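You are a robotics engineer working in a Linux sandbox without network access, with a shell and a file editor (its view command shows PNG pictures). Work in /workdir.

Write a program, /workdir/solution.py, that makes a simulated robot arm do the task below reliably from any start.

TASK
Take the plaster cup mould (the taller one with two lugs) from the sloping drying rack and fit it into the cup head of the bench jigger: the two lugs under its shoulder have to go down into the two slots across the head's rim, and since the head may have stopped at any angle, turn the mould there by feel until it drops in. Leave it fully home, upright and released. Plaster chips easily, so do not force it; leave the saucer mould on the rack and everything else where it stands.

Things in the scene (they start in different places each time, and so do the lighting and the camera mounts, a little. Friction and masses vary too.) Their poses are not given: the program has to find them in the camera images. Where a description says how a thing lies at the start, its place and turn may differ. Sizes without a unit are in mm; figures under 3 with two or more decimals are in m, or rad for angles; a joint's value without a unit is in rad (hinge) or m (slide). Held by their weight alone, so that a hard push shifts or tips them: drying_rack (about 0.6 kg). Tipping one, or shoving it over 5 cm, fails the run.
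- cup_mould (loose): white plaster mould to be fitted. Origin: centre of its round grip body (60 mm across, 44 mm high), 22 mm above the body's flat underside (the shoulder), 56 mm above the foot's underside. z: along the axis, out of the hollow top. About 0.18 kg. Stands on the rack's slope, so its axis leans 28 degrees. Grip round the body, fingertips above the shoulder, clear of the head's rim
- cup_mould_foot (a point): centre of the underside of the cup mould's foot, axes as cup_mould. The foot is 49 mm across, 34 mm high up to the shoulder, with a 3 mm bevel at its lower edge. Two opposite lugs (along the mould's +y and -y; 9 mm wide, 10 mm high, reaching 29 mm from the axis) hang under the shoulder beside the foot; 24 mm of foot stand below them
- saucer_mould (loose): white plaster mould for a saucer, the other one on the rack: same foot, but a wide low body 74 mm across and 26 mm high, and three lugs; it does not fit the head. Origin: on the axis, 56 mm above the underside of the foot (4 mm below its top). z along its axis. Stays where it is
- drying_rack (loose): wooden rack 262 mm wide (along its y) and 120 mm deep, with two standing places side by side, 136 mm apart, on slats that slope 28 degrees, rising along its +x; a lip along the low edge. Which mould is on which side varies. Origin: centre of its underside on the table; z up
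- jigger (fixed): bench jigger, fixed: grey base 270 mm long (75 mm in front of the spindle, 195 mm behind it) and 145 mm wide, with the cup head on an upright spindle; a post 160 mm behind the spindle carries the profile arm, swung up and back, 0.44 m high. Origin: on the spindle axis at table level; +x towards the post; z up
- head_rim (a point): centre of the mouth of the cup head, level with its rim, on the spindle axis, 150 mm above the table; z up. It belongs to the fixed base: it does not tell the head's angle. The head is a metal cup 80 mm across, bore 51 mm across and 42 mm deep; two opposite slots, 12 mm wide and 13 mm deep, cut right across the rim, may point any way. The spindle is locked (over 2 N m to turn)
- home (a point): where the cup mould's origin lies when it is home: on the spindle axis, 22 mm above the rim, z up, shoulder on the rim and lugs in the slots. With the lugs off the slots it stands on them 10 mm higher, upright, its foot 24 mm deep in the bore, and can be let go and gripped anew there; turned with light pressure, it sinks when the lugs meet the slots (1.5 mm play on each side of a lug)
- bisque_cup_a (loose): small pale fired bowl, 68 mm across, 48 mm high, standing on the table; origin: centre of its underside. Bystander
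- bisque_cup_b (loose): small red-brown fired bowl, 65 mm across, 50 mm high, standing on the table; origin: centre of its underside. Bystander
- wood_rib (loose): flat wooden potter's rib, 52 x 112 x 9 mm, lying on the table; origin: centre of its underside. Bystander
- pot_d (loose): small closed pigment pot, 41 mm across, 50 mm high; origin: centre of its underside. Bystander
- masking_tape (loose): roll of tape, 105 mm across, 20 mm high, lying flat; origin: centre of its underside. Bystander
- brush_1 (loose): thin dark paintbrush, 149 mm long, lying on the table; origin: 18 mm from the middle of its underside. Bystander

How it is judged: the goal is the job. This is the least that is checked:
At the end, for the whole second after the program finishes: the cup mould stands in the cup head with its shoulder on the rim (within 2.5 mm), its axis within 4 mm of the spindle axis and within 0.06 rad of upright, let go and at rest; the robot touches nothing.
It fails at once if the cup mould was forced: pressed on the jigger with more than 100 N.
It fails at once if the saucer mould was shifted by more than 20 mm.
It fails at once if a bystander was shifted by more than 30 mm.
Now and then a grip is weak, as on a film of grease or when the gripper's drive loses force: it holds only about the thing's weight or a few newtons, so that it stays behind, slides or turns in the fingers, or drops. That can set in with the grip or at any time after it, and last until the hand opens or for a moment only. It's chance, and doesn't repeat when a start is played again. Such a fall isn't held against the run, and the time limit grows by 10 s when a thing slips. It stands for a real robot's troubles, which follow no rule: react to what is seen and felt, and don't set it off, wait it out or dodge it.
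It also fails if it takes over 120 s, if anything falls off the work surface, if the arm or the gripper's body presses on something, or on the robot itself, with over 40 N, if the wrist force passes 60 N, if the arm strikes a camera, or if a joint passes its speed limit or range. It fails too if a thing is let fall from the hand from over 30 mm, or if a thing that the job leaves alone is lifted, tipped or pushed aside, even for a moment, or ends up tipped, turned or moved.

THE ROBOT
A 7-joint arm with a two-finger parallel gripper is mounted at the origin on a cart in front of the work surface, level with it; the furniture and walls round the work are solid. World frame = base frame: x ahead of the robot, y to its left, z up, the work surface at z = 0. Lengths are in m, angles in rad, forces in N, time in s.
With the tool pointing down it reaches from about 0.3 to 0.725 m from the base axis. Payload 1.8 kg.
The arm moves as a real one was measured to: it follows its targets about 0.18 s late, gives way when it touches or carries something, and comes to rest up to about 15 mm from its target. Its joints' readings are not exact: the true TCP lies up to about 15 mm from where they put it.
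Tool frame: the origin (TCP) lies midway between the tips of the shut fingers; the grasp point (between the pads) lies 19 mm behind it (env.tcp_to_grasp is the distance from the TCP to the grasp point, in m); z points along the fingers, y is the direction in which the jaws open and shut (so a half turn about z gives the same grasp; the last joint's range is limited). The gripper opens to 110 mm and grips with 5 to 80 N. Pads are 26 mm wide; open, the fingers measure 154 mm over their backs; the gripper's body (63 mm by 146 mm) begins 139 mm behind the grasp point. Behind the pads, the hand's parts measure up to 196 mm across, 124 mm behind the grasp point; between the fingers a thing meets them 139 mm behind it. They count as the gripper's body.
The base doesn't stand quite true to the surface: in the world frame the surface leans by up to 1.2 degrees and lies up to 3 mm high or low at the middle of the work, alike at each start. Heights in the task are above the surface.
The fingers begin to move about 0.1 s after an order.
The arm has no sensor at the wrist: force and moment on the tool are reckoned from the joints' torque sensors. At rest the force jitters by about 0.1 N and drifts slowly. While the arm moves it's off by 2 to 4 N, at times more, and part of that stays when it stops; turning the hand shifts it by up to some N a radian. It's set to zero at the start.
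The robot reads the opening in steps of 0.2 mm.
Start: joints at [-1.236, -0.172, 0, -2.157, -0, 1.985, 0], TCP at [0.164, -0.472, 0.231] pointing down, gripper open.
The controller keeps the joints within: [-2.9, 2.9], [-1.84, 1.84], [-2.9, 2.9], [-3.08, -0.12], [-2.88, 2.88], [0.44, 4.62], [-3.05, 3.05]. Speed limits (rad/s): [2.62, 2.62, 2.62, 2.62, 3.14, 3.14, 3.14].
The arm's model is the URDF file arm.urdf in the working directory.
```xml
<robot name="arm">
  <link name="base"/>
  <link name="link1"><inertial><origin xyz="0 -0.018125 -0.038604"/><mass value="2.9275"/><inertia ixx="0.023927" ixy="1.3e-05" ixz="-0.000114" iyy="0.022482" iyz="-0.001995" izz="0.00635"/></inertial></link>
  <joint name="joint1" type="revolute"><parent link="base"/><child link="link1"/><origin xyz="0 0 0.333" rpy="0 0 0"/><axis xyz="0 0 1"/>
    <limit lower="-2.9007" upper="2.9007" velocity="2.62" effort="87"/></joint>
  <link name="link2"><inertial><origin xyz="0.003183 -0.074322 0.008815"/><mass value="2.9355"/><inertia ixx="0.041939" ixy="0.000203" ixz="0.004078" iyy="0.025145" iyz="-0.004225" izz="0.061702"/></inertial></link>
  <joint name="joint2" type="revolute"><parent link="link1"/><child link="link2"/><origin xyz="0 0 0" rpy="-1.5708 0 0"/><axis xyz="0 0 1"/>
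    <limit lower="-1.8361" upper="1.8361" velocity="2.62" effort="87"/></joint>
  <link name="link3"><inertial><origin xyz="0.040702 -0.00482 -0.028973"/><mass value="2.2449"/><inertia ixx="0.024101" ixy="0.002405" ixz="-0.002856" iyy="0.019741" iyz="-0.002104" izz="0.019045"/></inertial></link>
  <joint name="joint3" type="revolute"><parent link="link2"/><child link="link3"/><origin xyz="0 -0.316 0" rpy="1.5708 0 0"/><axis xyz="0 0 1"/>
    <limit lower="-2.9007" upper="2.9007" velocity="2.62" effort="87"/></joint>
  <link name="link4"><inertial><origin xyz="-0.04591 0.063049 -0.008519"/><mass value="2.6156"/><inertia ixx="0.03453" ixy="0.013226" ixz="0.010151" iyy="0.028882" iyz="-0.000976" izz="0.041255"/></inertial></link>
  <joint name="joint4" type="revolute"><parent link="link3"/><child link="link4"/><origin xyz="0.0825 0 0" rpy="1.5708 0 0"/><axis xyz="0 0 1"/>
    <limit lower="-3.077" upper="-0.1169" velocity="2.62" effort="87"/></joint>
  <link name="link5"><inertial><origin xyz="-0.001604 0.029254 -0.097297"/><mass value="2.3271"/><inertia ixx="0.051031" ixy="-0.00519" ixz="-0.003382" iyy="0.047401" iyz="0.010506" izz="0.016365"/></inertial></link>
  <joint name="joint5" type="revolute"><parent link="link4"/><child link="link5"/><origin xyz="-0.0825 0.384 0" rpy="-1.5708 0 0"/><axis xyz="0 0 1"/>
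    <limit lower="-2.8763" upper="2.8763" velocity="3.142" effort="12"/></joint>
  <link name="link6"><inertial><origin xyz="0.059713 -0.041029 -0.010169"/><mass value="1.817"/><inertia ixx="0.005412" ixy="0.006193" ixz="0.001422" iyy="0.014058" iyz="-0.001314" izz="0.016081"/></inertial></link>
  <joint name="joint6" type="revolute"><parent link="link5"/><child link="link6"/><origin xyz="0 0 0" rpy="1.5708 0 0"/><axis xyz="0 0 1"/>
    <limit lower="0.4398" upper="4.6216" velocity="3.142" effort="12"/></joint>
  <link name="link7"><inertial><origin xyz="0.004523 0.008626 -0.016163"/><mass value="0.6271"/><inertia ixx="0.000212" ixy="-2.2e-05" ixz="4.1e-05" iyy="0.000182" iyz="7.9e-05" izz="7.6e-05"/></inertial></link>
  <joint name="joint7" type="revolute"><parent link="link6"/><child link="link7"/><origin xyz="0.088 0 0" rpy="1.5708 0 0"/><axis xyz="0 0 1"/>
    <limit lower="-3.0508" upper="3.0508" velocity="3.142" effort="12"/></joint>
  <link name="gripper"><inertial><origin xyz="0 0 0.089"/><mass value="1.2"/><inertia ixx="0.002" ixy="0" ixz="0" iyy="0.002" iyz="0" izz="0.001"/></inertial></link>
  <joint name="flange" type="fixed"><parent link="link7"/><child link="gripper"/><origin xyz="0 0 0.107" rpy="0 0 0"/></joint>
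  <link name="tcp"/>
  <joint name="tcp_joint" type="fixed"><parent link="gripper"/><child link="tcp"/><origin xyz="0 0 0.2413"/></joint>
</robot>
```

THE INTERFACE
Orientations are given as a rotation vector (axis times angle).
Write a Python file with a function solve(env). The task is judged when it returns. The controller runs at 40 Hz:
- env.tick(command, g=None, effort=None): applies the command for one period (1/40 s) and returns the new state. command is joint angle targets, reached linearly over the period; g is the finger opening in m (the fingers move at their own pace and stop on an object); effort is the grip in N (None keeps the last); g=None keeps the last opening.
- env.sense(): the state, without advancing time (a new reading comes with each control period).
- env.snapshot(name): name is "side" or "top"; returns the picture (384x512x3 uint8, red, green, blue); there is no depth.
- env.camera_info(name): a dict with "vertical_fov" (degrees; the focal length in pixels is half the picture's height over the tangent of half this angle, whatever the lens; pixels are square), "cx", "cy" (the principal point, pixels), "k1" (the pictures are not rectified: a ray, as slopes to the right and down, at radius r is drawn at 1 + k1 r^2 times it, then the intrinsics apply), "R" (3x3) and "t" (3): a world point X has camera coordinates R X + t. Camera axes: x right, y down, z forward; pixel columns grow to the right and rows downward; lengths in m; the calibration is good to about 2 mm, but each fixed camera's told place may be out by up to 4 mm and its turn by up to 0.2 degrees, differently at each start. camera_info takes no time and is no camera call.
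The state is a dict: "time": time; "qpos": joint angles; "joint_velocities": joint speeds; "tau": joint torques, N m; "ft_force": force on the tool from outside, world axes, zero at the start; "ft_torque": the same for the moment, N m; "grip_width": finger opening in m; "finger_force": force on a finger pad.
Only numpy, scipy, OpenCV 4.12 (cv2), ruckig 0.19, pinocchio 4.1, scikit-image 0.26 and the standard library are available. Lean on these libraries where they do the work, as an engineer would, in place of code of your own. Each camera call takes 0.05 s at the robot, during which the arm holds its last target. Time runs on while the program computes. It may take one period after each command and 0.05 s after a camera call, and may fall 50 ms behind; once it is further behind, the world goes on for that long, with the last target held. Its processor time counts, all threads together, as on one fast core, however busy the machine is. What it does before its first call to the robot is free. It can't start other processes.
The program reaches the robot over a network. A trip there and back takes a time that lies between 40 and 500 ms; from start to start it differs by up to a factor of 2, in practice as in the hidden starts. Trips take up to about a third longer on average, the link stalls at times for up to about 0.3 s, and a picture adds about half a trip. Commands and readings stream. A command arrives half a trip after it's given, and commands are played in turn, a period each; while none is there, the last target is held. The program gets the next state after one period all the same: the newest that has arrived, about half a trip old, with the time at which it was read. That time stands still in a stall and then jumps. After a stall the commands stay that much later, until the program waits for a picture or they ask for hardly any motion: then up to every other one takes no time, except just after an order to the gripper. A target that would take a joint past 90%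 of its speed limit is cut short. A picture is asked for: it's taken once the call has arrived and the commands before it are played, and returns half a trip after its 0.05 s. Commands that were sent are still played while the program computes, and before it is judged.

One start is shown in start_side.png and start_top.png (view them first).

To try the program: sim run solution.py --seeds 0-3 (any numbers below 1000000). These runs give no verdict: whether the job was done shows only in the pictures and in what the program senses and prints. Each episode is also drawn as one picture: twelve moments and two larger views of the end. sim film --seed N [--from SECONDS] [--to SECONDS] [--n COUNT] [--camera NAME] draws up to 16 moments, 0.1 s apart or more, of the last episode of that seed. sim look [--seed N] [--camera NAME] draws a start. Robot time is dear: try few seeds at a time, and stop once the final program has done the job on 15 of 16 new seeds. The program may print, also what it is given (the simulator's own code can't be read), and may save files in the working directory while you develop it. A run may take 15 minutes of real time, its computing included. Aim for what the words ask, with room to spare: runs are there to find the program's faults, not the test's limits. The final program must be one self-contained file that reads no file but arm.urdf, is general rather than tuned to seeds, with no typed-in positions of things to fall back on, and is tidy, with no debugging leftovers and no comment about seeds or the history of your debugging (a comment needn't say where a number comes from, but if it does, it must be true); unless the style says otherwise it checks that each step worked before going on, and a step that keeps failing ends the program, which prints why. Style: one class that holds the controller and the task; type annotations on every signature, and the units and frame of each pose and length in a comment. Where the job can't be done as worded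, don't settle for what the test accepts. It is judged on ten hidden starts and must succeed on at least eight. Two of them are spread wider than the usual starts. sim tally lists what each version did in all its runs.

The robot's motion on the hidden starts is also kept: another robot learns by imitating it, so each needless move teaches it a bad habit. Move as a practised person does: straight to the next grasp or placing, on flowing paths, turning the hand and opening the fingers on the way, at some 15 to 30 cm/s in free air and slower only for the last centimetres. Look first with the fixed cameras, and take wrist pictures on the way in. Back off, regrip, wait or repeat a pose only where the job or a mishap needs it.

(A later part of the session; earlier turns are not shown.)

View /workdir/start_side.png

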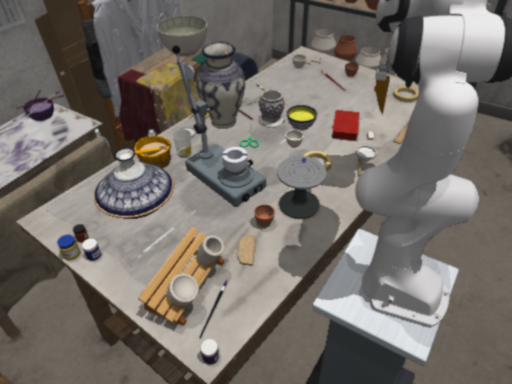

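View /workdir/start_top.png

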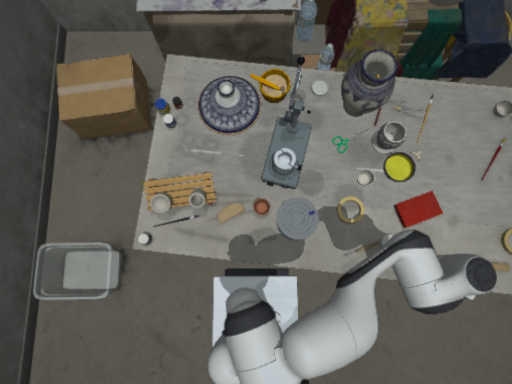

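```bash
cd /workdir && wc -l solution.py && sed -n 1,420p solution.py
```

```bash
cd /workdir && sed -n 420,1000p solution.py
```

```bash
cd /workdir && cat dev/wrap.py dev/go.sh dev/e3.py dev/ed.py; ls dev data | head -150
```

```text
892 solution.py
"""Takes the cup mould from the drying rack and fits it into the cup head of the jigger.

Lengths are in m, angles in rad, forces in N, moments in N m, times in s, places in pictures in px.
Frames: world (the arm's base); hand (origin at the TCP, z along the fingers, y along the jaws);
mould (origin at the centre of the grip body, z out of the hollow top); rack (origin under its
centre, x up the slope).
"""
from __future__ import annotations

from collections import Counter
from collections.abc import Callable, Sequence
from typing import Any

import cv2
import numpy as np
import pinocchio as pin
import ruckig
from scipy import ndimage
from scipy.interpolate import BSpline, CubicSpline, PchipInterpolator
from scipy.optimize import least_squares
from scipy.spatial.transform import Rotation
from skimage.feature import peak_local_max

Array = np.ndarray
Outline = tuple[Array, Array]  # points (m) and their unit tangents, both n x 3, in one frame
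Step = Callable[[], "Step | None"]  # a step of the task gives the next, or None when all is done

PERIOD = 1 / 40  # s
X, Y, Z = np.eye(3)
CAMERAS = ("side", "top")

# The arm acts as springs at its joints plus a spring at its flange, with dry friction in the joints.
JOINT_LOW = np.array([-2.9, -1.84, -2.9, -3.07, -2.87, 0.44, -3.05])  # rad
JOINT_HIGH = np.array([2.9, 1.84, 2.9, -0.12, 2.87, 4.62, 3.05])  # rad
JOINT_STIFFNESS = np.array([40.0, 30.0, 50.0, 25.0, 35.0, 25.0, 10.0])  # N m/rad
JOINT_DAMPING = np.array([7.0, 6.9, 7.5, 6.6, 4.2, 2.9, 1.7])  # N m s/rad
JOINT_FRICTION = np.array([0.74, 1.07, 0.65, 1.16, 1.0, 0.5, 0.48])  # N m
JOINT_BIAS = np.array([0.1, -0.15, 0.05, -0.05, 0.0, 0.02, -0.1])  # N m
JOINT_EASE = np.array([1, 1, 1, 1, 1, 1, 30])  # how readily each joint is used in short moves
ROTOR_INERTIA = 0.15  # kg m^2
FLANGE_STIFFNESS = np.repeat([380.0, 12.0], 3)  # N/m, N m/rad
FLANGE_DAMPING = np.repeat([37.0, 1.7], 3)  # N s/m, N m s/rad

# Calibration of the cell: true joint angles less their readings, and the table's plane in the world frame.
READING_ERROR = np.array([1.7, 0.0, 4.5, -7.6, 12.6, -11.4, -1.3]) * 1e-3  # rad
TABLE_HEIGHT = 0.009  # m, at the base's axis
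UP = np.array([0.0147, 0.0128, 1.0]) / np.linalg.norm([0.0147, 0.0128, 1.0])  # the table's normal

# The mould, in its own frame, m.
BODY_RADIUS, HOLLOW_RADIUS, FOOT_RADIUS = 0.030, 0.021, 0.0245
TOP, SHOULDER, SOLE = 0.022, -0.022, -0.056
LUG_HEIGHT = 0.010
ON_LUGS = SOLE - SHOULDER + LUG_HEIGHT  # m from the rim up to the sole, while the lugs stand on the rim
MOULD_WEIGHT = 1.8  # N
# The rack, in its own frame, m: the end of the slats' high edge, and each mould's top in the place at +y.
RACK_EDGE = np.array([0.054, 0.131, 0.083])
CUP_PLACE = np.array([-0.0515, 0.068, 0.120])
SAUCER_PLACE = np.array([-0.043, 0.068, 0.104])
SLOPE = np.radians(28)
# Outer and inner radii of the rings that the cameras see, m.
CUP_RING, SAUCER_RING, HEAD_RING = (BODY_RADIUS, HOLLOW_RADIUS), (0.037, 0.029), (0.040, 0.0255)
RIM_HEIGHT = 0.150  # m above the table
REACH = (0.28, 0.76)  # m from the base's axis, between which the head is looked for
# The hand as the cameras see it, hand frame, m: each finger is a wedge, the wrist's dark cap is a disc.
FINGER_HALF_WIDTH = 0.0126
FINGER_PROFILE = ((0.0, -0.003), (0.004, -0.003), (0.039, -0.088), (0.0, -0.088))  # out from the pad, along z
CAP_CENTRE, CAP_RADIUS = np.array([-0.0007, -0.0012, -0.4206]), 0.033  # with the last joint at zero

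GRIP_DEPTH = 0.012  # m, of the fingertips below the mould's origin
AJAR = 0.096  # m between the pads, to pass round the mould
CARRY_GRIP = 30.0  # N
TURN_GRIP = 13.0  # N, so light that the mould turns in the fingers before a lug is strained
PRESS = 5.0  # N down the spindle while turning
FAST, NEAR, SLOW = 0.28, 0.13, 0.05  # m/s: in free air, near things, into contact
JOINT_RATE = 1.2  # rad/s
TURN_RATES = (0.35, 0.7)  # rad/s, where the slots are expected and beyond
TRAVEL_HEIGHT = 0.25  # m above the table, for the TCP
HOVER = 0.050  # m from the rim up to the sole, where hand and mould are checked before going in
LEAN = 0.07  # rad, of the mould as it enters the bore
LEAD = 0.2  # rad, by which the lugs are set down short of the slots
# Where to aim beside the bore at each try: m, across and along the side camera's line of sight.
AIMS = np.array([[0, 0, 0], [-4, 0, 0], [-1, -5, 0], [-1, 5, 0], [5, 0, 0], [0, 0, 0]]) * 1e-3
TRIES = len(AIMS)  # of any one step
LAST_STEP_BY = 105.0  # s


class MouldFitter:
    """The arm's controller, the measurements in the pictures and the task."""

    def __init__(self, env: Any) -> None:
        cv2.setNumThreads(0)
        self.env = env
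        self.model = pin.buildModelFromUrdf("arm.urdf")
        self.data = self.model.createData()
        self.tcp, self.flange = (self.model.getFrameId(name) for name in ("tcp", "gripper"))
        self.cameras = {name: env.camera_info(name) for name in CAMERAS}
        self.state = env.sense()

        self.reference = np.array(self.state["qpos"])  # rad, the joint readings wanted now
        self.rate = np.zeros(7)  # rad/s, of the reference
        self.acceleration = np.zeros(7)  # rad/s^2, of the reference
        self.sliding = np.zeros(7)  # -1 to 1, the way each joint moved last
        self.push = np.zeros(3)  # N, world frame, that the hand is to exert
        self.eased_push = np.zeros(3)  # N, world frame
        self.opening, self.effort = AJAR, CARRY_GRIP  # m, N

        # The unknowns, which are fitted to all sightings together:
        #   joints     true angles less readings (rad)
        #   side, top  error of the camera's place (m, world frame) and turn (rad, camera frame)
        #   head       centre of the rim (m, world frame)
        #   mould      its origin before it was gripped (m, world frame)
        #   slip       its shift along the hand's x and z (m) and its pitch (rad) since then
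        self.estimate: dict[str, Array] = {}
        self.priors: dict[str, tuple[Array, Array]] = {}  # expected value and spread
        self.evidence: list[tuple[str, Callable[[], Array]]] = []  # an unknown, and misfits in spreads
        self.expect("joints", READING_ERROR, np.full(7, 0.002))
        for name in CAMERAS:
            self.expect(name, np.zeros(6), np.repeat([0.0025, 0.0015], 3))

        self.tries: Counter[str] = Counter()  # of each step
        self.start_joints = self.reference.copy()  # rad; here the arm hides neither rack nor head
        self.grasp_joints = self.reference.copy()  # rad, the readings when the fingers closed
        self.rack_place = pin.SE3.Identity()  # world frame, m: the mould's top as it stands on the rack
        self.mould_axes = np.eye(3)  # world frame, before it was gripped
        self.slots = 0.0  # rad, their bearing in the world frame
        self.entry_yaw = 0.0  # rad, world frame, with which the mould is to go in
        self.way_round = 1.0  # sign of the turn about the spindle that leads on to the slots

    # ------------------------------------------------------------------ geometry

    @staticmethod
    def wrap(angle: float, period: float) -> float:
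        """The angle (rad) brought to within half a period of zero."""
        return (angle + period / 2) % period - period / 2

    @staticmethod
    def shifted(pose: pin.SE3, shift: Array) -> pin.SE3:
        """A pose moved by a shift (both world frame, m)."""
        return pin.SE3(pose.rotation, pose.translation + shift)

    @staticmethod
    def upright(yaw: float) -> Array:
        """Axes in the world frame with z along the table's normal, turned about it by yaw (rad)."""
        return pin.exp3(np.cross(Z, UP)) @ pin.exp3(yaw * Z)

    @staticmethod
    def above_table(points: Array, height: float) -> Array:
        """Points (world frame, m) moved along z to a height (m) above the table."""
        return points + Z * ((TABLE_HEIGHT + height - points @ UP) / UP[2])[..., None]

    def hand(self, joints: Array | None = None) -> pin.SE3:
        """The hand's pose (world frame, m) for joint readings (rad; by default the newest)."""
        joints = self.state["qpos"] if joints is None else joints
        pin.framesForwardKinematics(self.model, self.data, joints + self.estimate["joints"])
        return self.data.oMf[self.tcp].copy()

    def jacobian(self, joints: Array, frame: int) -> Array:
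        """A frame's 6 x 7 Jacobian in world axes, at joints (rad)."""
        return pin.computeFrameJacobian(self.model, self.data, joints, frame, pin.LOCAL_WORLD_ALIGNED).copy()

    def pose_error(self, goal: pin.SE3, joints: Array) -> Array:
        """Shift (m) and turn (rad) from the hand at joints (rad) to a goal, all in the world frame."""
        hand = self.hand(joints)
        return np.r_[goal.translation - hand.translation, pin.log3(goal.rotation @ hand.rotation.T)]

    def nearest_joints(self, goal: pin.SE3, joints: Array) -> Array:
        """The joints (rad) nearest to those given that put the hand at a goal (world frame, m)."""
        for _ in range(12):
            error = self.pose_error(goal, joints)
            if np.abs(error).max() < 1e-5:
                break
            jacobian = self.jacobian(joints, self.tcp)
            eased = jacobian * JOINT_EASE
            step = eased.T @ np.linalg.solve(eased @ jacobian.T + 1e-5 * np.eye(6), error)
            joints = joints + step / max(1.0, np.abs(step).max() / 0.3)
        return joints

    def posture(self, goal: pin.SE3) -> Array | None:
        """Joints (rad) for a hand pose (world frame, m), with little roll in them; None if out of range."""
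        bearing = np.arctan2(goal.translation[1], goal.translation[0])
        twist = self.wrap(bearing - np.arctan2(goal.rotation[1, 0], goal.rotation[0, 0]), 2 * np.pi)
        weights = np.repeat([100.0, 30.0], 3)
        rough = least_squares(lambda q: np.r_[weights * self.pose_error(goal, q), q[2], 0.7 * q[4]],
                              [bearing, -0.2, 0.0, -2.4, 0.0, 2.4, twist], xtol=1e-3, max_nfev=30)
        joints = self.nearest_joints(goal, rough.x)
        room = min((joints - JOINT_LOW).min(), (JOINT_HIGH - joints).min())
        return joints if room > 0.09 and np.abs(self.pose_error(goal, joints)).max() < 1e-3 else None

    # ------------------------------------------------------------------ motion

    def tick(self, joints: Array) -> None:
        """Spends a period moving the reference to joints (rad); the command leads it against lag and friction."""
        rate = (joints - self.reference) / PERIOD
        self.acceleration += 0.5 * ((rate - self.rate) / PERIOD - self.acceleration)
        self.sliding = np.clip(self.sliding + np.clip(rate * PERIOD / 0.001, -0.4, 0.4), -1, 1)
        self.eased_push += 0.2 * (self.push - self.eased_push)
        self.reference, self.rate = joints, rate
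        flange = self.jacobian(joints, self.flange)
        torque = (pin.rnea(self.model, self.data, joints, rate, self.acceleration)
                  - pin.computeGeneralizedGravity(self.model, self.data, joints)
                  + ROTOR_INERTIA * self.acceleration
                  + JOINT_DAMPING * rate + (flange.T * FLANGE_DAMPING) @ flange @ rate
                  + JOINT_FRICTION * self.sliding + JOINT_BIAS
                  + self.jacobian(joints, self.tcp)[:3].T @ self.eased_push)
        stiffness = np.diag(JOINT_STIFFNESS) + (flange.T * FLANGE_STIFFNESS) @ flange
        command = np.clip(joints + np.linalg.solve(stiffness, torque), JOINT_LOW, JOINT_HIGH)
        self.state = self.env.tick(command, self.opening, self.effort)

    def swing(self, goal: Array, via: Sequence[Array]) -> Array:
        """A long path of joints (rad) to a goal (rad), the TCP drawn towards points (world frame, m) on the way."""
        corners = np.array([self.hand(self.reference).translation, *via, self.hand(goal).translation])
        degree = min(3, len(corners) - 1)
        knots = np.r_[np.zeros(degree), np.linspace(0, 1, len(corners) - degree + 1), np.ones(degree)]
        points = BSpline(knots, corners, degree)(np.linspace(0, 1, 30))
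        along = np.r_[0, np.cumsum(np.linalg.norm(np.diff(points, axis=0), axis=1) + 1e-6)]
        share = along[:, None] / along[-1]
        blend = self.reference + share ** 2 * (3 - 2 * share) * (goal - self.reference)
        return np.array([self.nearest_joints(pin.SE3(self.hand(q).rotation, p), q) for p, q in zip(points, blend)])

    def glide(self, joints: Array, poses: Sequence[pin.SE3]) -> Array:
        """A short path of joints (rad) from those given through hand poses (world frame, m)."""
        start = self.hand(joints)
        stations = [np.r_[pose.translation, pin.log3(pose.rotation @ start.rotation.T)] for pose in (start, *poses)]
        along = np.r_[0, np.cumsum(np.linalg.norm(np.diff(stations, axis=0)[:, :3], axis=1) + 1e-3)]
        path = [joints]
        for station in PchipInterpolator(along, stations)(np.linspace(0, along[-1], 8 * len(poses))[1:]):
            path.append(self.nearest_joints(pin.SE3(pin.exp3(station[3:]) @ start.rotation, station[:3]), path[-1]))
        return np.array(path)

    def follow(self, path: Array, speeds: dict[float, float], stop: Callable[[], bool] = lambda: False) -> bool:
        """Runs along a path of joints (rad); brakes and returns False as soon as stop() says so.

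        The TCP's speeds (m/s) are given by its distance (m, rising) from the path's end.
        """
        if (path < JOINT_LOW).any() or (path > JOINT_HIGH).any():
            raise RuntimeError("a move would take a joint past its range")
        steps = np.linalg.norm(np.diff([self.hand(q).translation for q in path], axis=0), axis=1) + 1e-6
        speed = np.interp(steps.sum() - np.cumsum(steps), list(speeds), list(speeds.values()))
        spans = ((steps / speed) ** 4 + ((np.diff(path, axis=0) / JOINT_RATE) ** 4).sum(axis=1)) ** 0.25
        clock = np.r_[0, np.cumsum(spans)]  # s at full pace; ruckig eases the pace in and out
        joints_at = CubicSpline(clock, path)
        easing = ruckig.InputParameter(1)
        easing.target_position = [clock[-1]]
        easing.max_velocity, easing.max_acceleration, easing.max_jerk = [1.0], [2.5], [14.0]
        timer, now = ruckig.Ruckig(1, PERIOD), ruckig.OutputParameter(1)
        stopped, running = False, True
        while running:
            running = timer.update(easing, now) == ruckig.Result.Working
            now.pass_to_input(easing)
            self.tick(joints_at(np.clip(now.new_position[0], 0, clock[-1])))
            if not stopped and stop():
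                stopped = True
                easing.control_interface = ruckig.ControlInterface.Velocity
        return not stopped

    def move(self, goal: pin.SE3, speed: float) -> None:
        """Moves the hand straight to a pose (world frame, m) at a speed (m/s)."""
        self.follow(self.glide(self.reference, [goal]), {0.0: speed})

    def route(self, goal: Array) -> list[Array]:
        """Points (world frame, m) that draw the TCP round the base and over things on its way to a goal."""
        start = self.hand(self.reference).translation
        if np.linalg.norm((goal - start)[:2]) < 0.1:
            return []
        middle = (start + goal) * [1, 1, 0]
        middle *= (np.linalg.norm(start[:2]) + np.linalg.norm(goal[:2])) / 2 / np.linalg.norm(middle)
        return [self.above_table(p, TRAVEL_HEIGHT) for p in (start, middle, goal) if p[2] < TRAVEL_HEIGHT - 0.04]

    def come_down(self, goal: pin.SE3) -> bool:
        """Travels to a hand pose (world frame, m), arriving from above; False, with no move, if it is out of range."""
        if (joints := self.posture(goal)) is None:
            return False
        above = self.shifted(goal, 0.045 * UP)
        descent = self.glide(joints, [above])[::-1]
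        path = np.vstack([self.swing(descent[0], self.route(above.translation)), descent[1:]])
        return self.follow(path, {0.03: NEAR, 0.15: FAST})

    def wait(self, done: Callable[[], bool], limit: float) -> bool:
        """Holds the reference until done() or for the limit (s); returns done()."""
        for _ in range(round(limit / PERIOD)):
            if done():
                break
            self.tick(self.reference)
        return done()

    # ------------------------------------------------------------------ estimation

    def expect(self, name: str, value: Array, spread: Sequence[float] | Array) -> None:
        """Sets up an unknown afresh, with the value and the spread expected of it."""
        self.estimate[name] = np.array(value, float)
        self.priors[name] = (np.array(value, float), np.asarray(spread))
        self.evidence = [item for item in self.evidence if item[0] != name]

    def sighted(self, name: str, camera: str, point: Callable[[], Array], shift: Array, spread: float) -> None:
        """Notes, as evidence on an unknown, that a point (world frame, m) shows a shift (px) off its place."""
        pixel = self.project(camera, point()) + shift
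        self.evidence.append((name, lambda: (self.project(camera, point()) - pixel) / spread))

    def reconcile(self) -> None:
        """Fits the unknowns to all the evidence."""
        names = list(self.priors)
        mean, spread = (np.concatenate([self.priors[name][k] for name in names]) for k in (0, 1))
        cuts = np.cumsum([len(self.estimate[name]) for name in names])[:-1]

        def misfit(scaled: Array) -> Array:
            self.estimate.update(zip(names, np.split(mean + spread * scaled, cuts)))
            return np.concatenate([scaled, *(item() for _, item in self.evidence)])

        start = (np.concatenate([self.estimate[name] for name in names]) - mean) / spread
        misfit(least_squares(misfit, start, method="lm", xtol=0.02, ftol=0.02).x)

    def expect_mould(self, pose: pin.SE3, spread: Sequence[float]) -> None:
        """Forgets where the mould was and expects it at a pose, give or take a spread (world frame, m)."""
        self.mould_axes = pose.rotation.copy()
        self.expect("mould", pose.translation, spread)
        self.expect("slip", np.zeros(3), [0.0007, 0.001, 0.015])

    def expect_in_head(self, height: float) -> None:
        """Expects the mould upright in the head, a height (m) above home, with its y along the jaws."""
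        jaws = self.hand(self.reference).rotation[:, 1]
        axes = self.upright(np.arctan2(jaws[0], -jaws[1]))
        self.expect_mould(pin.SE3(axes, self.estimate["head"] + (height - SHOULDER) * UP), [0.001] * 3)

    def mould(self) -> pin.SE3:
        """The mould's pose (world frame, m) before it was gripped."""
        return pin.SE3(self.mould_axes, self.estimate["mould"])

    def held(self) -> pin.SE3:
        """The mould's pose in the hand frame (m). The pads centre it and leave it free only to pitch."""
        gripped = self.hand(self.grasp_joints).inverse() * self.mould()
        along_x, along_z, pitch = self.estimate["slip"]
        pitch += np.arctan2(-gripped.rotation[0, 2], -gripped.rotation[2, 2])
        origin = gripped.translation * [1, 0, 1] + [along_x, 0, along_z]
        return pin.SE3(pin.exp3(pitch * Y) @ pin.exp3(np.pi * X), origin)

    def sole_height(self) -> float:
        """Height (m) of the held mould's sole above the rim, by the newest readings."""
        return float(((self.hand() * self.held()).act(SOLE * Z) - self.estimate["head"]) @ UP)

    # ------------------------------------------------------------------ picture tools

    def look(self, camera: str) -> Array:
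        """A picture as floats, less its haze. The state is brought up to date."""
        picture = self.env.snapshot(camera)
        self.state = self.env.sense()
        black = np.float32(np.percentile(picture[::2, ::2, 2], 0.1))
        return np.maximum(picture.astype(np.float32) - black, 0)

    def eye(self, camera: str) -> Array:
        """A camera's place (world frame, m)."""
        info = self.cameras[camera]
        return self.estimate[camera][:3] - np.asarray(info["R"]).T @ info["t"]

    def project(self, camera: str, points: Array) -> Array:
        """Where points (world frame, m) show in a camera (px)."""
        info = self.cameras[camera]
        local = (points - self.eye(camera)) @ (pin.exp3(self.estimate[camera][3:]) @ info["R"]).T
        slopes = local[..., :2] / local[..., 2:]
        focal = 384 / 2 / np.tan(np.radians(info["vertical_fov"]) / 2)
        return [info["cx"], info["cy"]] + focal * slopes * (1 + info["k1"] * (slopes ** 2).sum(-1, keepdims=True))

    def trace(self, camera: str, outline: Outline, axes: Array, origin: Array) -> tuple[Array, Array]:
        """Pixels and picture normals of an outline at one pose or many (world frame, m).

        The normals point outwards where the outline runs anticlockwise as the camera sees it.
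        """
        points, tangents = (part @ np.swapaxes(axes, -1, -2) for part in outline)
        points = points + origin[..., None, :]
        pixels = self.project(camera, points)
        along = self.project(camera, points + 1e-3 * tangents) - pixels
        return pixels, along[..., ::-1] * [-1, 1] / np.linalg.norm(along, axis=-1, keepdims=True)

    def plan_view(self, camera: str, picture: Array, height: float, cell: float) -> tuple[Array, Array]:
        """A picture redrawn in cells (m) at a height (m) above the table, and their places (world frame, m)."""
        xs, ys = np.arange(0.1, 0.85, cell), np.arange(-0.6, 0.6, cell)
        grid = self.above_table(np.stack(np.broadcast_arrays(xs[:, None], ys, 0.0), axis=-1), height)
        return self.sample(picture, self.project(camera, grid)), grid

    @staticmethod
    def sample(picture: Array, pixels: Array) -> Array:
        """The picture's values at pixels."""
        where = pixels.reshape(-1, pixels.shape[-2], 2).astype(np.float32)
        values = cv2.remap(picture, where, None, cv2.INTER_LINEAR, borderMode=cv2.BORDER_REPLICATE)
        return values.reshape(pixels.shape[:-1] + picture.shape[2:])

    def contrast(self, picture: Array, pixels: Array, normals: Array) -> Array:
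        """By how much the picture is brighter just inside an outline than just outside it."""
        return self.sample(picture, pixels - 0.7 * normals) - self.sample(picture, pixels + 0.7 * normals)

    def edge_strength(self, picture: Array, pixels: Array, normals: Array) -> Array:
        """How much the colour changes across an outline, either way, on a compressed scale."""
        change = self.contrast(picture, pixels, normals)
        return np.arcsinh(np.sqrt(np.einsum("...k,...k", change, change) / 3) / 10)

    @staticmethod
    def search(score: Callable[[Array], Array], centre: Sequence[float] | Array, reach: Sequence[float],
               counts: Sequence[int], rounds: int = 5) -> tuple[Array, float]:
        """The best parameters on a grid about the centre, then on ever finer ones, and their score."""
        best, span, count = np.array(centre, float), np.array(reach, float), np.array(counts)
        for _ in range(rounds):
            axes = [np.linspace(b - s, b + s, n) for b, s, n in zip(best, span, count)]
            grid = np.stack(np.meshgrid(*axes), axis=-1).reshape(-1, len(best))
            scores = score(grid)
            best, span, count = grid[scores.argmax()], 2 * span / (count - 1), np.full(len(best), 5)
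        return best, float(scores.max())

    @staticmethod
    def arc(radius: float, height: float, count: int = 48, start: float = 0.0, sweep: float = 2 * np.pi) -> Outline:
        """An arc about the z axis of a thing's own frame; radius and height in m, angles in rad."""
        angles = start + sweep * (np.arange(count) + 0.5) / count
        outward = np.c_[np.cos(angles), np.sin(angles), np.zeros(count)]
        return radius * outward + height * Z, np.cross(Z, outward)

    @staticmethod
    def line(start: Array, end: Array, count: int) -> Outline:
        """A straight outline between two points of a thing's own frame (m)."""
        points = start + (np.arange(count)[:, None] + 0.5) / count * (end - start)
        return points, np.tile((end - start) / np.linalg.norm(end - start), (count, 1))

    @staticmethod
```

```text
    @staticmethod
    def join(*parts: Outline) -> Outline:
        """Several outlines as one."""
        return np.vstack([part[0] for part in parts]), np.vstack([part[1] for part in parts])

    def fit_ring(self, camera: str, picture: Array, pose: pin.SE3, radii: tuple[float, float]) -> tuple[Array, float]:
        """Shift (px) and score of a bright flat ring with radii (m) near a pose (world frame, m)."""
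        outer, inner = (self.trace(camera, self.arc(r, 0.0), pose.rotation, pose.translation) for r in radii)
        green = cv2.extractChannel(picture, 1)

        def score(shifts: Array) -> Array:
            rim = self.edge_strength(picture, outer[0] + shifts[:, None], outer[1])
            hollow = np.arcsinh(-self.contrast(green, inner[0] + shifts[:, None], inner[1]) / 10)
            return (rim + hollow).mean(axis=-1) / 2

        return self.search(score, [0, 0], [6, 6], [19, 19])

    # ------------------------------------------------------------------ finding the things

    def spot_rack(self, picture: Array) -> tuple[Array, float]:
        """The rack's rough origin (world frame, m) and yaw (rad), from its colour in a top picture."""
        red, green, blue = cv2.split(picture + 4)
        hue = (green - blue) / np.maximum(red - blue, 1)
        wood = np.clip((0.75 - blue / red) / 0.15, 0, 1) * np.clip((0.33 - np.abs(hue - 0.55)) / 0.1, 0, 1)
        cell = 0.008  # m
        view, grid = self.plan_view("top", cv2.GaussianBlur(wood, (0, 0), 1.0), 0.065, cell)
        offsets = np.stack(np.mgrid[-22:23, -22:23], axis=-1) * cell
        matches = []
        for yaw in np.radians(np.arange(0, 360, 6)):
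            x, y = np.moveaxis(offsets @ pin.exp3(yaw * Z)[:2, :2], -1, 0)  # rack frame, m
            beyond = np.maximum(np.abs(x) - RACK_EDGE[0], np.abs(y) - RACK_EDGE[1])
            moulds = np.hypot(x + 0.035, np.abs(y) - CUP_PLACE[1]) < BODY_RADIUS
            slats, border = (beyond < 0) & ~moulds, (beyond > 0) & (beyond < 0.021)
            kernel = slats / slats.sum() - 0.7 * border / border.sum() - 0.3 * moulds / moulds.sum()
            response = cv2.filter2D(view, -1, kernel.astype(np.float32), borderType=cv2.BORDER_CONSTANT)
            matches.append((response.max(), grid.reshape(-1, 3)[response.argmax()], yaw))
        quality, centre, yaw = max(matches, key=lambda match: match[0])
        if quality < 0.3:
            raise RuntimeError("the drying rack is not to be seen")
        return self.above_table(centre, 0.0), yaw

    def find_rack(self, pictures: dict[str, Array]) -> pin.SE3:
        """The rack's pose (world frame, m), from the edges of its slats in both cameras."""
        origin, yaw = self.spot_rack(pictures["top"])
        axes = self.upright(yaw)
        left, right = RACK_EDGE, RACK_EDGE * [1, -1, 1]
        down = -0.08 * (X + np.tan(SLOPE) * Z)
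        outline = self.join(self.line(right + down, right, 16), self.line(right, left, 48),
                            self.line(left, left + down, 16))
        fits = []
        for camera, picture in pictures.items():
            warmth = 1 - (picture[..., 2] + 4) / (picture[..., 0] + 4)

            def score(offsets: Array) -> Array:
                turned = axes @ Rotation.from_rotvec(offsets[:, 2:] * Z).as_matrix()
                traced = self.trace(camera, outline, turned, origin + offsets[:, :2] @ axes[:, :2].T)
                return self.contrast(warmth, *traced).mean(axis=-1)

            fits.append(self.search(score, [0, 0, 0], [0.018, 0.015, 0.08], [13, 9, 9], 4)[0])
        x, y, turn = np.mean(fits, axis=0)
        return pin.SE3(self.upright(yaw + turn), origin + axes @ [x, y, 0])

    def find_mould(self, pictures: dict[str, Array]) -> None:
        """Finds which of the rack's two places holds the cup mould."""
        rack, lean = self.find_rack(pictures), pin.exp3(-SLOPE * Y)
        layouts = []
        for side in (-1, 1):
            cup = rack * pin.SE3(lean, CUP_PLACE * [1, side, 1])
            saucer = rack * pin.SE3(lean, SAUCER_PLACE * [1, -side, 1])
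            scores = [self.fit_ring(camera, picture, *ring)[1] for camera, picture in pictures.items()
                      for ring in ((cup, CUP_RING), (saucer, SAUCER_RING))]
            layouts.append((sum(scores), cup))
        self.rack_place = max(layouts, key=lambda layout: layout[0])[1]
        if not self.sight_on_rack(pictures, 0.8):
            raise RuntimeError("the cup mould is not to be seen on the rack")

    def sight_on_rack(self, pictures: dict[str, Array], least_score: float) -> bool:
        """Whether the mould's top shows at its place on the rack; if so, notes just where."""
        fits = {name: self.fit_ring(name, picture, self.rack_place, CUP_RING) for name, picture in pictures.items()}
        if min(score for _, score in fits.values()) < least_score:
            return False
        self.expect_mould(self.rack_place * pin.SE3(np.eye(3), -TOP * Z), [0.05, 0.05, 0.0012])
        for camera, (shift, _) in fits.items():
            self.sighted("mould", camera, lambda: self.mould().act(TOP * Z), shift, 0.2)
        return True

    def find_head(self, pictures: dict[str, Array]) -> None:
        """Finds the bright ring that both cameras see at the rim's height, and notes where it shows."""
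        cell = 0.004  # m
        radius = np.hypot(*np.mgrid[-14:15, -14:15]) * cell
        bands = ((0.014, 0.023, -0.5), (0.027, 0.038, 1.0), (0.043, 0.052, -0.5))  # radii (m) and weight
        kernel = np.zeros(radius.shape, np.float32)
        for inner, outer, weight in bands:
            band = (inner < radius) & (radius < outer)
            kernel[band] = weight / band.sum()
        responses = []
        for camera, picture in pictures.items():
            view, grid = self.plan_view(camera, np.log(picture[..., 2] + 20), RIM_HEIGHT, cell)
            responses.append(ndimage.maximum_filter(cv2.filter2D(view, -1, kernel), 5))
        distance = np.linalg.norm(grid[..., :2], axis=-1)
        both = ndimage.gaussian_filter(np.minimum(*responses), 1) * (REACH[0] < distance) * (distance < REACH[1])
        candidates = []
        for row, column in peak_local_max(both, min_distance=8, num_peaks=6, exclude_border=False):
            pose = pin.SE3(self.upright(0.0), grid[row, column])
            fits = {camera: self.fit_ring(camera, picture, pose, HEAD_RING) for camera, picture in pictures.items()}
            candidates.append((min(score for _, score in fits.values()), pose, fits))
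        quality, pose, fits = max(candidates, key=lambda candidate: candidate[0], default=(0.0, None, None))
        if quality < 1.05:
            raise RuntimeError("the jigger's head is not to be seen")
        self.expect("head", pose.translation, [0.05, 0.05, 0.0012])
        for camera, (shift, _) in fits.items():
            self.sighted("head", camera, lambda: self.estimate["head"], shift, 0.2)

    def find_slots(self, pictures: dict[str, Array]) -> float:
        """The bearing (rad, world frame, up to a half turn) along which the rim's brightness is broken."""
        count = 120
        circles = np.array([self.arc(radius, 0.0, count)[0] for radius in (0.030, 0.033, 0.036)])
        breaks = np.zeros(count)
        for camera, picture in pictures.items():
            pixels = self.project(camera, circles @ self.upright(0.0).T + self.estimate["head"])
            rim = self.sample(picture, pixels).mean(axis=(0, 2))
            breaks += 1 - rim / ndimage.grey_closing(rim, 15, mode="wrap")
        folded = ndimage.uniform_filter1d(breaks.reshape(2, -1).sum(axis=0), 7, mode="wrap")
        return (folded.argmax() + 0.5) * 2 * np.pi / count

    # ------------------------------------------------------------------ checking the hand and the mould

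    def finger_colour(self, picture: Array) -> Array:
        """1 where a side picture has the fingers' deep orange, falling to 0 elsewhere.

        The fingers give back hardly any blue, so the least blue near them is taken to be glare.
        """
        centre = self.project("side", self.hand().act(-0.04 * Z))
        near = cv2.getRectSubPix(cv2.extractChannel(picture, 2), (41, 41), tuple(centre))
        red, _, blue = cv2.split(np.maximum(picture - np.float32(np.percentile(near, 2)), 0) + 3)
        return np.clip((0.38 - blue / red) / 0.2, 0, 1)

    def finger_outline(self) -> Outline:
        """What the side camera sees of the outline (hand frame, m) of the fingers that hold the mould."""
        hand, mould = self.hand(), self.held()
        pad = BODY_RADIUS + 0.0004  # m from the hand's axis
        edges, sides = [], []
        for side in (-1, 1):
            corners = np.array([[x * FINGER_HALF_WIDTH, side * (pad + y), z]
                                for x in (-1, 1) for y, z in FINGER_PROFILE])
            pixels = self.project("side", corners @ hand.rotation.T + hand.translation)
            hull = cv2.convexHull(pixels.astype(np.float32), returnPoints=False).ravel()
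            for end, start in zip(hull, np.roll(hull, -1)):
                count = int(np.linalg.norm(pixels[end] - pixels[start]))
                edges.append(self.line(corners[start], corners[end], count))
                sides += [side] * count
        points, tangents = self.join(*edges)

        sight = hand.actInv(self.eye("side")) - points
        rays = points + np.arange(0.002, 0.3, 0.003)[:, None, None] * sight / np.linalg.norm(sight, axis=1)[:, None]
        x, y, z = np.moveaxis(rays, -1, 0)  # hand frame, m
        u, v, w = np.moveaxis((rays - mould.translation) @ mould.rotation, -1, 0)  # mould frame, m
        in_body = (abs(x) < 0.034) & (abs(y) < 0.076) & (abs(z + 0.198) < 0.043)
        in_holder = (abs(x) < 0.016) & (abs(abs(y) - pad - 0.023) < 0.023) & (abs(z + 0.128) < 0.033)
        in_other_finger = (abs(x) < 0.016) & (abs(y * sides + pad - 0.2 * z) < 0.005 - 0.2 * z) & (z > -0.1)
        in_mould = (np.hypot(u, v) < BODY_RADIUS - 0.001) & (abs(w) < TOP + 0.006)
        shown = ~(in_body | in_holder | in_other_finger | in_mould).any(axis=0) & (points[:, 2] > -0.07)
        return points[shown], tangents[shown]

    def sight_fingers(self, picture: Array) -> None:
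        """Notes where the fingers show in a side picture."""
        hand, joints, outline = self.hand(), np.array(self.state["qpos"]), self.finger_outline()
        pixels, normals = self.trace("side", outline, hand.rotation, hand.translation)
        weights = np.where(np.abs(outline[1][:, 2]) < 0.01, 2.5, 1.0)  # the short edge of a tip counts more
        weights /= weights.sum()
        colour, blue = self.finger_colour(picture), cv2.extractChannel(picture, 2)

        def overlap(shifts: Array) -> Array:
            moved = pixels + shifts[:, None]
            return (self.sample(colour, moved - 1.5 * normals) - self.sample(colour, moved + 0.8 * normals)) @ weights

        def sharpness(shifts: Array) -> Array:
            return np.arcsinh(-self.contrast(blue, pixels + shifts[:, None], normals) / 15) @ weights

        shift, quality = self.search(overlap, [0, 0], [12, 12], [25, 25], 2)
        if quality > 0.4:
            shift, _ = self.search(sharpness, shift, [1.5, 1.5], [7, 7])
            self.sighted("joints", "side", lambda: self.hand(joints).translation, shift, 0.35)

    def sight_cap(self, picture: Array) -> None:
        """Notes where the wrist's cap shows in a top picture, in which the arm hides the fingers."""
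        joints = np.r_[self.state["qpos"][:6], 0.0]
        hand, green = self.hand(joints), cv2.extractChannel(picture, 1)
        pixels, normals = self.trace("top", self.arc(CAP_RADIUS, 0.0), hand.rotation, hand.act(CAP_CENTRE))

        def darkness(shifts: Array) -> Array:  # seen from behind the hand, the normals point inwards
            return np.arcsinh(self.contrast(green, pixels + shifts[:, None], normals) / 15).mean(axis=-1)

        shift, quality = self.search(darkness, [0, 0], [10, 10], [21, 21])
        if quality > 0.8:
            self.sighted("joints", "top", lambda: self.hand(joints).act(CAP_CENTRE), shift, 0.6)

    def mould_outline(self, pose: pin.SE3) -> Outline:
        """The silhouette (mould frame, m) that the side camera sees of the mould at a pose (world frame, m)."""
        eye = pose.actInv(self.eye("side"))
        bearing = np.arctan2(eye[1], eye[0])
        parts = [self.arc(BODY_RADIUS, TOP, 24, bearing + np.pi / 2, np.pi),
                 self.arc(FOOT_RADIUS - 0.0004, SOLE + 0.0022, 24, bearing - np.pi / 2, np.pi)]
        for side in (-1, 1):
            across = side * pin.exp3(bearing * Z) @ Y
            parts += [self.line(BODY_RADIUS * across + SHOULDER * Z, BODY_RADIUS * across + TOP * Z, 12),
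                      self.line(FOOT_RADIUS * across - 0.053 * Z, FOOT_RADIUS * across - 0.035 * Z, 5),
                      self.arc(BODY_RADIUS, SHOULDER, 3, bearing + side * np.pi / 2, -side * 0.6)]
        return self.join(*parts)

    def sight_held(self, picture: Array) -> None:
        """Notes where the held mould shows in a side picture; it may have slid or swung in the fingers."""
        hand, joints, held = self.hand(), np.array(self.state["qpos"]), self.held()
        outline = self.mould_outline(hand * held)
        clear = 1 - cv2.dilate(self.finger_colour(picture), np.ones((5, 5), np.uint8))
        usual = np.array([0.005, 0.005, 0.08])  # m along the hand's x and z, rad of pitch

        def poses(slips: Array) -> tuple[Array, Array]:
            axes = hand.rotation @ Rotation.from_rotvec(slips[..., 2:] * Y).as_matrix() @ held.rotation
            return axes, (held.translation + slips[..., :2] @ [X, Z]) @ hand.rotation.T + hand.translation

        def score(slips: Array) -> Array:
            pixels, normals = self.trace("side", outline, *poses(slips))
            weights = self.sample(clear, pixels)
            strength = (self.edge_strength(picture, pixels, normals) * weights).sum(-1) / (weights.sum(-1) + 10)
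            return strength - 0.15 * np.tanh(((slips / usual) ** 2).sum(-1) / 4)

        slip, quality = self.search(score, [0, 0.012, 0], [0.0125, 0.021, 0.48], [11, 15, 13])
        if quality < 0.6:
            return
        seen = pin.SE3(*poses(slip))
        if (np.abs(slip) > usual).any():
            self.expect("slip", self.estimate["slip"] + slip, [0.004, 0.008, 0.08])
        for height in (0.01, -0.045):  # m, mould frame: a point in the body and one in the foot
            def point(height: float = height) -> Array:
                return (self.hand(joints) * self.held()).act(height * Z)

            shift = self.project("side", seen.act(height * Z)) - self.project("side", point())
            self.sighted("slip", "side", point, shift, 0.45)

    def height_in_head(self, picture: Array) -> float | None:
        """How far (m) above home a side picture shows the mould in the head; None if it does not show there."""
        home = pin.SE3(self.upright(0.0), self.estimate["head"] - SHOULDER * UP)
        eye = home.actInv(self.eye("side"))
        across = np.cross(Z, eye) / np.linalg.norm(eye[:2])
        flanks = [self.line(flank - 0.01 * Z, flank + TOP * Z, 8) for flank in np.outer([-1, 1], BODY_RADIUS * across)]
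        outline = self.join(self.arc(BODY_RADIUS, TOP), self.arc(HOLLOW_RADIUS, TOP, 32), *flanks)

        def score(offsets: Array) -> Array:
            origins = home.translation + offsets @ [across, Z] @ home.rotation.T
            return self.edge_strength(picture, *self.trace("side", outline, home.rotation, origins)).mean(axis=-1)

        (_, height), quality = self.search(score, [0, 0.016], [0.003, 0.0195], [5, 27], 3)
        return float(height) if quality > 0.85 and height > -0.004 else None

    # ------------------------------------------------------------------ the hand's poses and grip

    def grasp_pose(self, pitch: float) -> pin.SE3:
        """Hand pose (world frame, m) round the mould's body, pitched (rad) from its axis about the jaws."""
        axes, pad = pin.exp3(pitch * Y) @ pin.exp3(np.pi * X), self.env.tcp_to_grasp
        height = pad * np.cos(pitch) + FINGER_HALF_WIDTH * np.sin(pitch) - GRIP_DEPTH  # m, of the grasp point
        return self.mould() * pin.SE3(axes, height * Z + pad * axes[:, 2])

    def facing(self) -> float:
        """The mould's yaw (rad, world frame) over the head that puts the jaws along the side camera's line of sight."""
        sight = self.eye("side") - self.estimate["head"]
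        return np.arctan2(sight[1], sight[0]) - np.pi / 2

    def over_head(self, yaw: float, height: float, ahead: float, lean: float) -> pin.SE3:
        """Hand pose (world frame, m) that holds the mould at a yaw (rad), its sole a height (m) above the rim.

        The sole is ahead (m) of the spindle and the mould leans (rad) the same way: across the
        side camera's line of sight, which is the direction in which places are known best.
        """
        forward = self.upright(self.facing()) @ X
        sole = pin.SE3(pin.exp3(lean * np.cross(UP, forward)) @ self.upright(yaw),
                       self.estimate["head"] + height * UP + ahead * forward)
        return sole * pin.SE3(np.eye(3), -SOLE * Z) * self.held().inverse()

    def hover_pose(self) -> pin.SE3:
        """Hand pose (world frame, m) over the head, turned towards the slots as far as a slip would still show."""
        return self.over_head(np.clip(self.entry_yaw, self.facing() - 0.7, self.facing() + 0.7), HOVER, 0.0, LEAN)

    def gripping(self) -> bool:
        """Whether the fingers are on the mould's body."""
        return abs(self.state["grip_width"] - 0.059) < 0.005

    def grip(self) -> bool:
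        """Closes the fingers, anew if the grip feels weak; returns whether they hold the mould's body firmly."""
        for _ in range(3):
            self.opening, self.effort = 0.0, CARRY_GRIP
            self.wait(lambda: self.state["finger_force"] > CARRY_GRIP / 2 or self.state["grip_width"] < 0.05, 1.5)
            self.grasp_joints = np.array(self.state["qpos"])
            if not self.gripping() or self.state["finger_force"] > CARRY_GRIP / 2:
                return self.gripping()
            self.let_go()
        return False

    def let_go(self) -> None:
        """Stops pressing and opens the fingers."""
        self.push, self.opening = np.zeros(3), AJAR
        if not self.wait(lambda: self.state["grip_width"] > 0.066, 3.0):
            raise RuntimeError("the fingers do not open")

    # ------------------------------------------------------------------ the steps of the task

    def survey(self) -> Step:
        """Finds the mould, the head and its slots."""
        pictures = {camera: self.look(camera) for camera in CAMERAS}
        self.find_mould(pictures)
        self.find_head(pictures)
        self.reconcile()
        self.slots = self.find_slots(pictures)
        return self.pick

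    def pick(self) -> Step:
        """Comes down on the mould with the jaws level, as nearly along its axis as the elbow's range allows."""
        if not any(self.come_down(self.grasp_pose(pitch)) for pitch in np.radians(np.arange(0, 29, 4))):
            raise RuntimeError("the cup mould is out of reach")
        return self.carry if self.grip() else self.recover

    def carry(self) -> Step:
        """Lifts the mould and brings it over the head, turning it so that its lugs come near the slots."""
        to_slots = self.wrap(self.slots - np.pi / 2 - self.facing(), np.pi)  # on the rack the lugs lie along the jaws
        self.way_round = np.copysign(1.0, to_slots)
        self.entry_yaw = self.facing() + to_slots - self.way_round * LEAD
        goal = self.hover_pose()
        if (joints := self.posture(goal)) is None:
            raise RuntimeError("the jigger's head is out of reach")
        lifted = self.above_table(self.hand(self.reference).translation, TRAVEL_HEIGHT + 0.04)
        self.push = MOULD_WEIGHT * Z
        path = self.swing(joints, [lifted, goal.translation + 0.04 * UP])
        return self.insert if self.follow(path, {0.0: FAST}, lambda: not self.gripping()) else self.recover

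    def insert(self) -> Step:
        """Checks hand and mould against the head, and lowers the foot into the bore."""
        picture = self.look("side")
        if not self.gripping():
            return self.recover
        self.sight_fingers(picture)
        self.sight_cap(self.look("top"))
        self.reconcile()
        self.sight_held(picture)
        self.reconcile()

        # One edge of the foot leads: it dips into the mouth, slides to the wall, and the mould straightens up.
        stations = ((0.012, -0.004, LEAN), (-0.004, -0.004, LEAN), (-0.014, 0.005, LEAN), (ON_LUGS - 0.004, 0.0, 0.0))
        aside = self.upright(self.facing()) @ AIMS[self.tries["insert"] - 1]
        poses = [self.shifted(self.over_head(self.entry_yaw, *station), aside) for station in stations]
        self.follow(self.glide(self.reference, poses), {0.0: SLOW, 0.022: 0.7 * SLOW, 0.04: SLOW, 0.06: NEAR})
        self.wait(lambda: np.abs(self.state["joint_velocities"]).max() < 0.012, 1.5)
        if not self.gripping():
            return self.recover
        if self.sole_height() > ON_LUGS / 2:
            return self.back_off
        held = self.held()
        if held.rotation[2, 2] > -np.cos(0.15) or held.translation[2] > 0.0:  # too askew or too near the tips to turn
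            self.let_go()
            self.expect_in_head(LUG_HEIGHT)
            return self.regrip
        return self.turn

    def back_off(self) -> Step:
        """Lifts the mould off the rim, where its foot has caught, for another try."""
        self.push = MOULD_WEIGHT * Z
        self.move(self.hover_pose(), NEAR)
        return self.insert

    def regrip(self) -> Step:
        """Takes a fresh, straight grip on the mould where it stands in the head."""
        goal = self.grasp_pose(0.0)
        if np.linalg.norm(self.pose_error(goal, self.reference)[:2]) < 0.03:
            self.move(goal, NEAR)
        elif not self.come_down(goal):
            raise RuntimeError("the jigger's head is out of reach")
        if not self.grip():
            return self.recover
        return self.turn if self.sole_height() < ON_LUGS / 2 else self.back_off

    def turn(self) -> Step:
        """Turns the mould under light pressure until the lugs sink into the slots, and presses it home."""
        self.effort, self.push = TURN_GRIP, -PRESS * UP
        held, rest, idle_moment = self.held(), self.sole_height(), self.state["ft_torque"] @ UP
        start = self.hand(self.reference) * held  # the mould by the reference, world frame, m
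        centre, felt = start.translation.copy(), (self.hand() * held).translation  # its origin, world frame, m

        def turned(angle: float, origin: Array) -> pin.SE3:
            return pin.SE3(pin.exp3(angle * UP) @ start.rotation, origin) * held.inverse()

        def caught() -> bool:
            return self.sole_height() < rest - 0.0025 or abs(self.state["ft_torque"] @ UP - idle_moment) > 0.8

        # The last joint turns against the hand's yaw. Where its range is short, the rest is swept on the way back.
        sweep, room = np.pi + 0.3, JOINT_HIGH[6] - 0.25
        far = np.clip(self.way_round * sweep, self.reference[6] - room, self.reference[6] + room)
        ends = [far] if abs(far) >= sweep else [far, far - self.way_round * sweep]
        angle = rate = 0.0
        while ends and not caught():
            left = ends[0] - angle
            wanted = np.sign(left) * min(TURN_RATES[int(abs(angle) > 2.5 * LEAD)], np.sqrt(2 * abs(left)))
            rate += np.clip(wanted - rate, -2 * PERIOD, 2 * PERIOD)
            angle += rate * PERIOD
            centre += 0.2 * (felt - centre)
            self.sliding[:6] *= 0.5  # leaves the arm free to sink
            self.tick(self.nearest_joints(turned(angle, centre), self.reference))
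            if abs(left) < 0.02:
                ends.pop(0)
        if ends:
            # The reference ran on while the news came back: ease the lugs off the slots' walls on the way down.
            overrun = pin.log3(self.hand(self.reference).rotation @ self.hand().rotation.T) @ UP
            self.move(turned(angle - np.clip(overrun, -0.08, 0.08), felt - LUG_HEIGHT * UP), SLOW)
            self.wait(lambda: self.sole_height() < rest - LUG_HEIGHT + 0.0007, 0.8)
        return self.release

    def release(self) -> Step | None:
        """Lets go, lifts the hand clear and checks in a picture that the mould is home."""
        self.let_go()
        self.move(self.shifted(self.hand(self.reference), 0.09 * UP), 0.2)
        return self.take_stock(self.stand_clear)

    def recover(self) -> Step | None:
        """Opens and lifts the hand after the mould has left it, and looks for the mould."""
        self.let_go()
        hand = self.hand(self.reference)
        clear = self.above_table(hand.translation, TRAVEL_HEIGHT)
        if clear[2] > hand.translation[2] + 0.05:
            self.move(pin.SE3(hand.rotation, clear), FAST)
        return self.take_stock(self.stand_clear)

    def stand_clear(self) -> Step | None:
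        """Takes the arm and its shadow out of the view, and looks for the mould once more."""
        self.follow(self.swing(self.start_joints, self.route(self.hand(self.start_joints).translation)), {0.0: FAST})
        return self.take_stock(self.give_up)

    def take_stock(self, otherwise: Step) -> Step | None:
        """The step that is called for by where a side picture shows the mould: in the head or on the rack."""
        picture = self.look("side")
        height = self.height_in_head(picture)
        if height is None:
            if not self.sight_on_rack({"side": picture}, 1.05):
                return otherwise
            self.reconcile()
            return self.pick
        if height < LUG_HEIGHT / 2:
            return None
        self.expect_in_head(height)
        return self.regrip

    def give_up(self) -> None:
        """Ends the task when the mould is lost."""
        raise RuntimeError("the mould has fallen: it stands neither in the head nor in its place on the rack")

    def run(self) -> None:
        """Runs the steps until the mould is home; raises RuntimeError with the reason if it cannot."""
        step: Step | None = self.survey
        while step is not None:
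            name = step.__name__
            self.tries[name] += 1
            if self.tries[name] > TRIES:
                raise RuntimeError(f"the mould is not home after {TRIES} tries of the step '{name}'")
            if self.state["time"] > LAST_STEP_BY and step != self.release:
                raise RuntimeError(f"there is no time left for the step '{name}'")
            step = step()


def solve(env: Any) -> None:
    """Does the task, or prints why it could not."""
    try:
        MouldFitter(env).run()
    except RuntimeError as reason:
        print(f"Stopped: {reason}.")
    else:
        print("The mould is home.")
```

```text
import sys,pickle,copy,time,traceback;sys.path[:0]=['/workdir']
import numpy as np, solution as S
np.set_printoptions(precision=4,suppress=True,linewidth=200)
class Tap:
    def __init__(s,env):s.env=env;s.tcp_to_grasp=env.tcp_to_grasp;s.log=[];s.pics=[];s.f=None
    def sense(s):return s.env.sense()
    def camera_info(s,n):return s.env.camera_info(n)
    def tick(s,q,g=None,e=None):
        st=s.env.tick(q,g,e);s.log.append(dict(st,cmd=q.copy(),ref=s.f.reference.copy(),g=g,e=e));return st
    def snapshot(s,n):
        im=s.env.snapshot(n);s.pics.append(dict(cam=n,im=im,st=s.env.sense(),i=len(s.log),est=copy.deepcopy(s.f.estimate),ref=s.f.reference.copy()));return im
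class Dev(S.MouldFitter):
    marks=[];buf=[]
    def mark(s,tag):
        s.marks.append(dict(tag=tag,i=len(s.env.log),st=s.state,est=copy.deepcopy(s.estimate),gj=s.grasp_joints.copy(),turn=s.mould_axes.copy()))
        x=''
        if 'slip' in s.estimate and s.gripping() and tag not in('carry','insert'):
            x='sole %s'%np.round(1e3*((s.hand()*s.held()).act(S.SOLE*S.Z)-s.estimate['head']),1)
            if tag=='aim':x='held %s pitch %.2f'%(np.round(1e3*s.held().translation,1),np.arctan2(-s.held().rotation[0,2],-s.held().rotation[2,2]))
        s.line_=getattr(s,'line_','')
        if tag not in('survey','pick','carry','insert') or s.tries[tag]>1:print('%.1f'%s.state['time'],tag,x,*(s.buf if tag=='aim' else []))
        if tag in('aim','pick'):s.buf=[]
    def sighted(s,n,c,p,shift,sp):s.buf.append('%s/%s%s'%(n[0],c[0],np.round(shift,1)));super().sighted(n,c,p,shift,sp)
    def sight_held(s,p):super().sight_held(p);s.reconcile();s.mark('aim')
    def height_in_head(s,p):
        so=s.search;r=[]
        def se(*a):r.append(so(*a));return r[-1]
        s.search=se;h=super().height_in_head(p);del s.search;print('   height',h and round(h*1e3,1),'q %.2f'%r[0][1]);return h
def _w(n):
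    def f(s):s.mark(n);return getattr(S.MouldFitter,n)(s)
    f.__name__=n;setattr(Dev,n,f)
for n in 'survey pick carry insert back_off regrip turn release recover stand_clear'.split():_w(n)
def run(env,cls=Dev):
    t=Tap(env);f=cls(t);t.f=f;f.marks=[]
    try:f.run();print('HOME')
    except RuntimeError as e:print('stopped:',e)
    except Exception:print(traceback.format_exc())
    info={n:env.camera_info(n) for n in S.CAMERAS};name='%d'%int(abs(info['side']['t'][0])*1e7)
    pickle.dump(dict(log=t.log,pics=t.pics,info=info,marks=f.marks),open(f'/workdir/data/tmp_{name}.pkl','wb'));print('FILE',name)
def solve(env):run(env)
#!/bin/bash
# usage: go.sh program tag seeds
cd /workdir; sim run $1 --seeds $3 > /tmp/out.txt 2>&1; grep -v -e FILE -e printed: /tmp/out.txt; cp /tmp/out.txt data/out_$2_$3.txt
python - $2 <<'P'
import re,os,sys
for blk in re.split(r'(?m)^(?=seed \d+:)',open('/tmp/out.txt').read()):
    m=re.match(r'seed (\d+):.*?FILE (\d+)',blk,re.S)
    if m:os.rename(f'data/tmp_{m[2]}.pkl',f'data/{sys.argv[1]}_{m[1]}.pkl')
P
import sys;sys.path[:0]=['/workdir/dev']
from wrap import *
class T(Dev):
    n=-1
    def carry(s):
        if s.n<0:
            s.n=0;s.at=int(np.random.default_rng(int(abs(s.cameras['side']['t'][0])*1e7)).integers(5,85));print('drop at tick',s.at)
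        return super().carry()
    def tick(s,q):
        g=s.opening
        if s.n>=0:
            s.n+=1
            if s.at<=s.n<s.at+9:s.opening=.064
        super().tick(q);s.opening=g
def solve(env):run(env,T)
s=open('/workdir/solution.py').read()
def rep(a,b):
    global s
    assert s.count(a)>=1,a
    s=s.replace(a,b)
def between(a,b,new):
    global s
    i=s.index(a);j=s.index(b,i);s=s[:i]+new+s[j:]
def save():open('/workdir/solution.py','w').write(s)
data:
d1_13.pkl
d1_14.pkl
d1_15.pkl
d1_16.pkl
d1_17.pkl
d1_18.pkl
d1_19.pkl
d1_20.pkl
e1_5.pkl
est.pkl
obs.pkl
out_d1_13-20.txt
out_v1_4-7.txt
out_v2_7-12.txt
out_v3_100-111.txt
out_x2_9-10.txt
s0.pkl
s1.pkl
s10.pkl
s11.pkl
s12.pkl
s13.pkl
s14.pkl
s15.pkl
s16.pkl
s17.pkl
s18.pkl
s19.pkl
s2.pkl
s3.pkl
s4.pkl
s5.pkl
s6.pkl
s7.pkl
s8.pkl
s9.pkl
v0_3.pkl
v0_4.pkl
v0_5.pkl
v1_4.pkl
v1_5.pkl
v1_6.pkl
v1_7.pkl
v2_10.pkl
v2_11.pkl
v2_12.pkl
v2_7.pkl
v2_8.pkl
v2_9.pkl
v3_100.pkl
v3_101.pkl
v3_102.pkl
v3_103.pkl
v3_104.pkl
v3_105.pkl
v3_106.pkl
v3_107.pkl
v3_108.pkl
v3_109.pkl
v3_110.pkl
v3_111.pkl
x2_10.pkl
x2_9.pkl

dev:
ana.py
capture.py
common.py
e1.py
e2.py
e3.py
ed.py
glob_fit.py
go.sh
hand.py
ident.py
obs.py
off.py
plan.py
replay.py
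rob.py
show.py
solution_v3.py
sp.py
stress.py
tr.py
v0.py
vis.py
wrap.py
```

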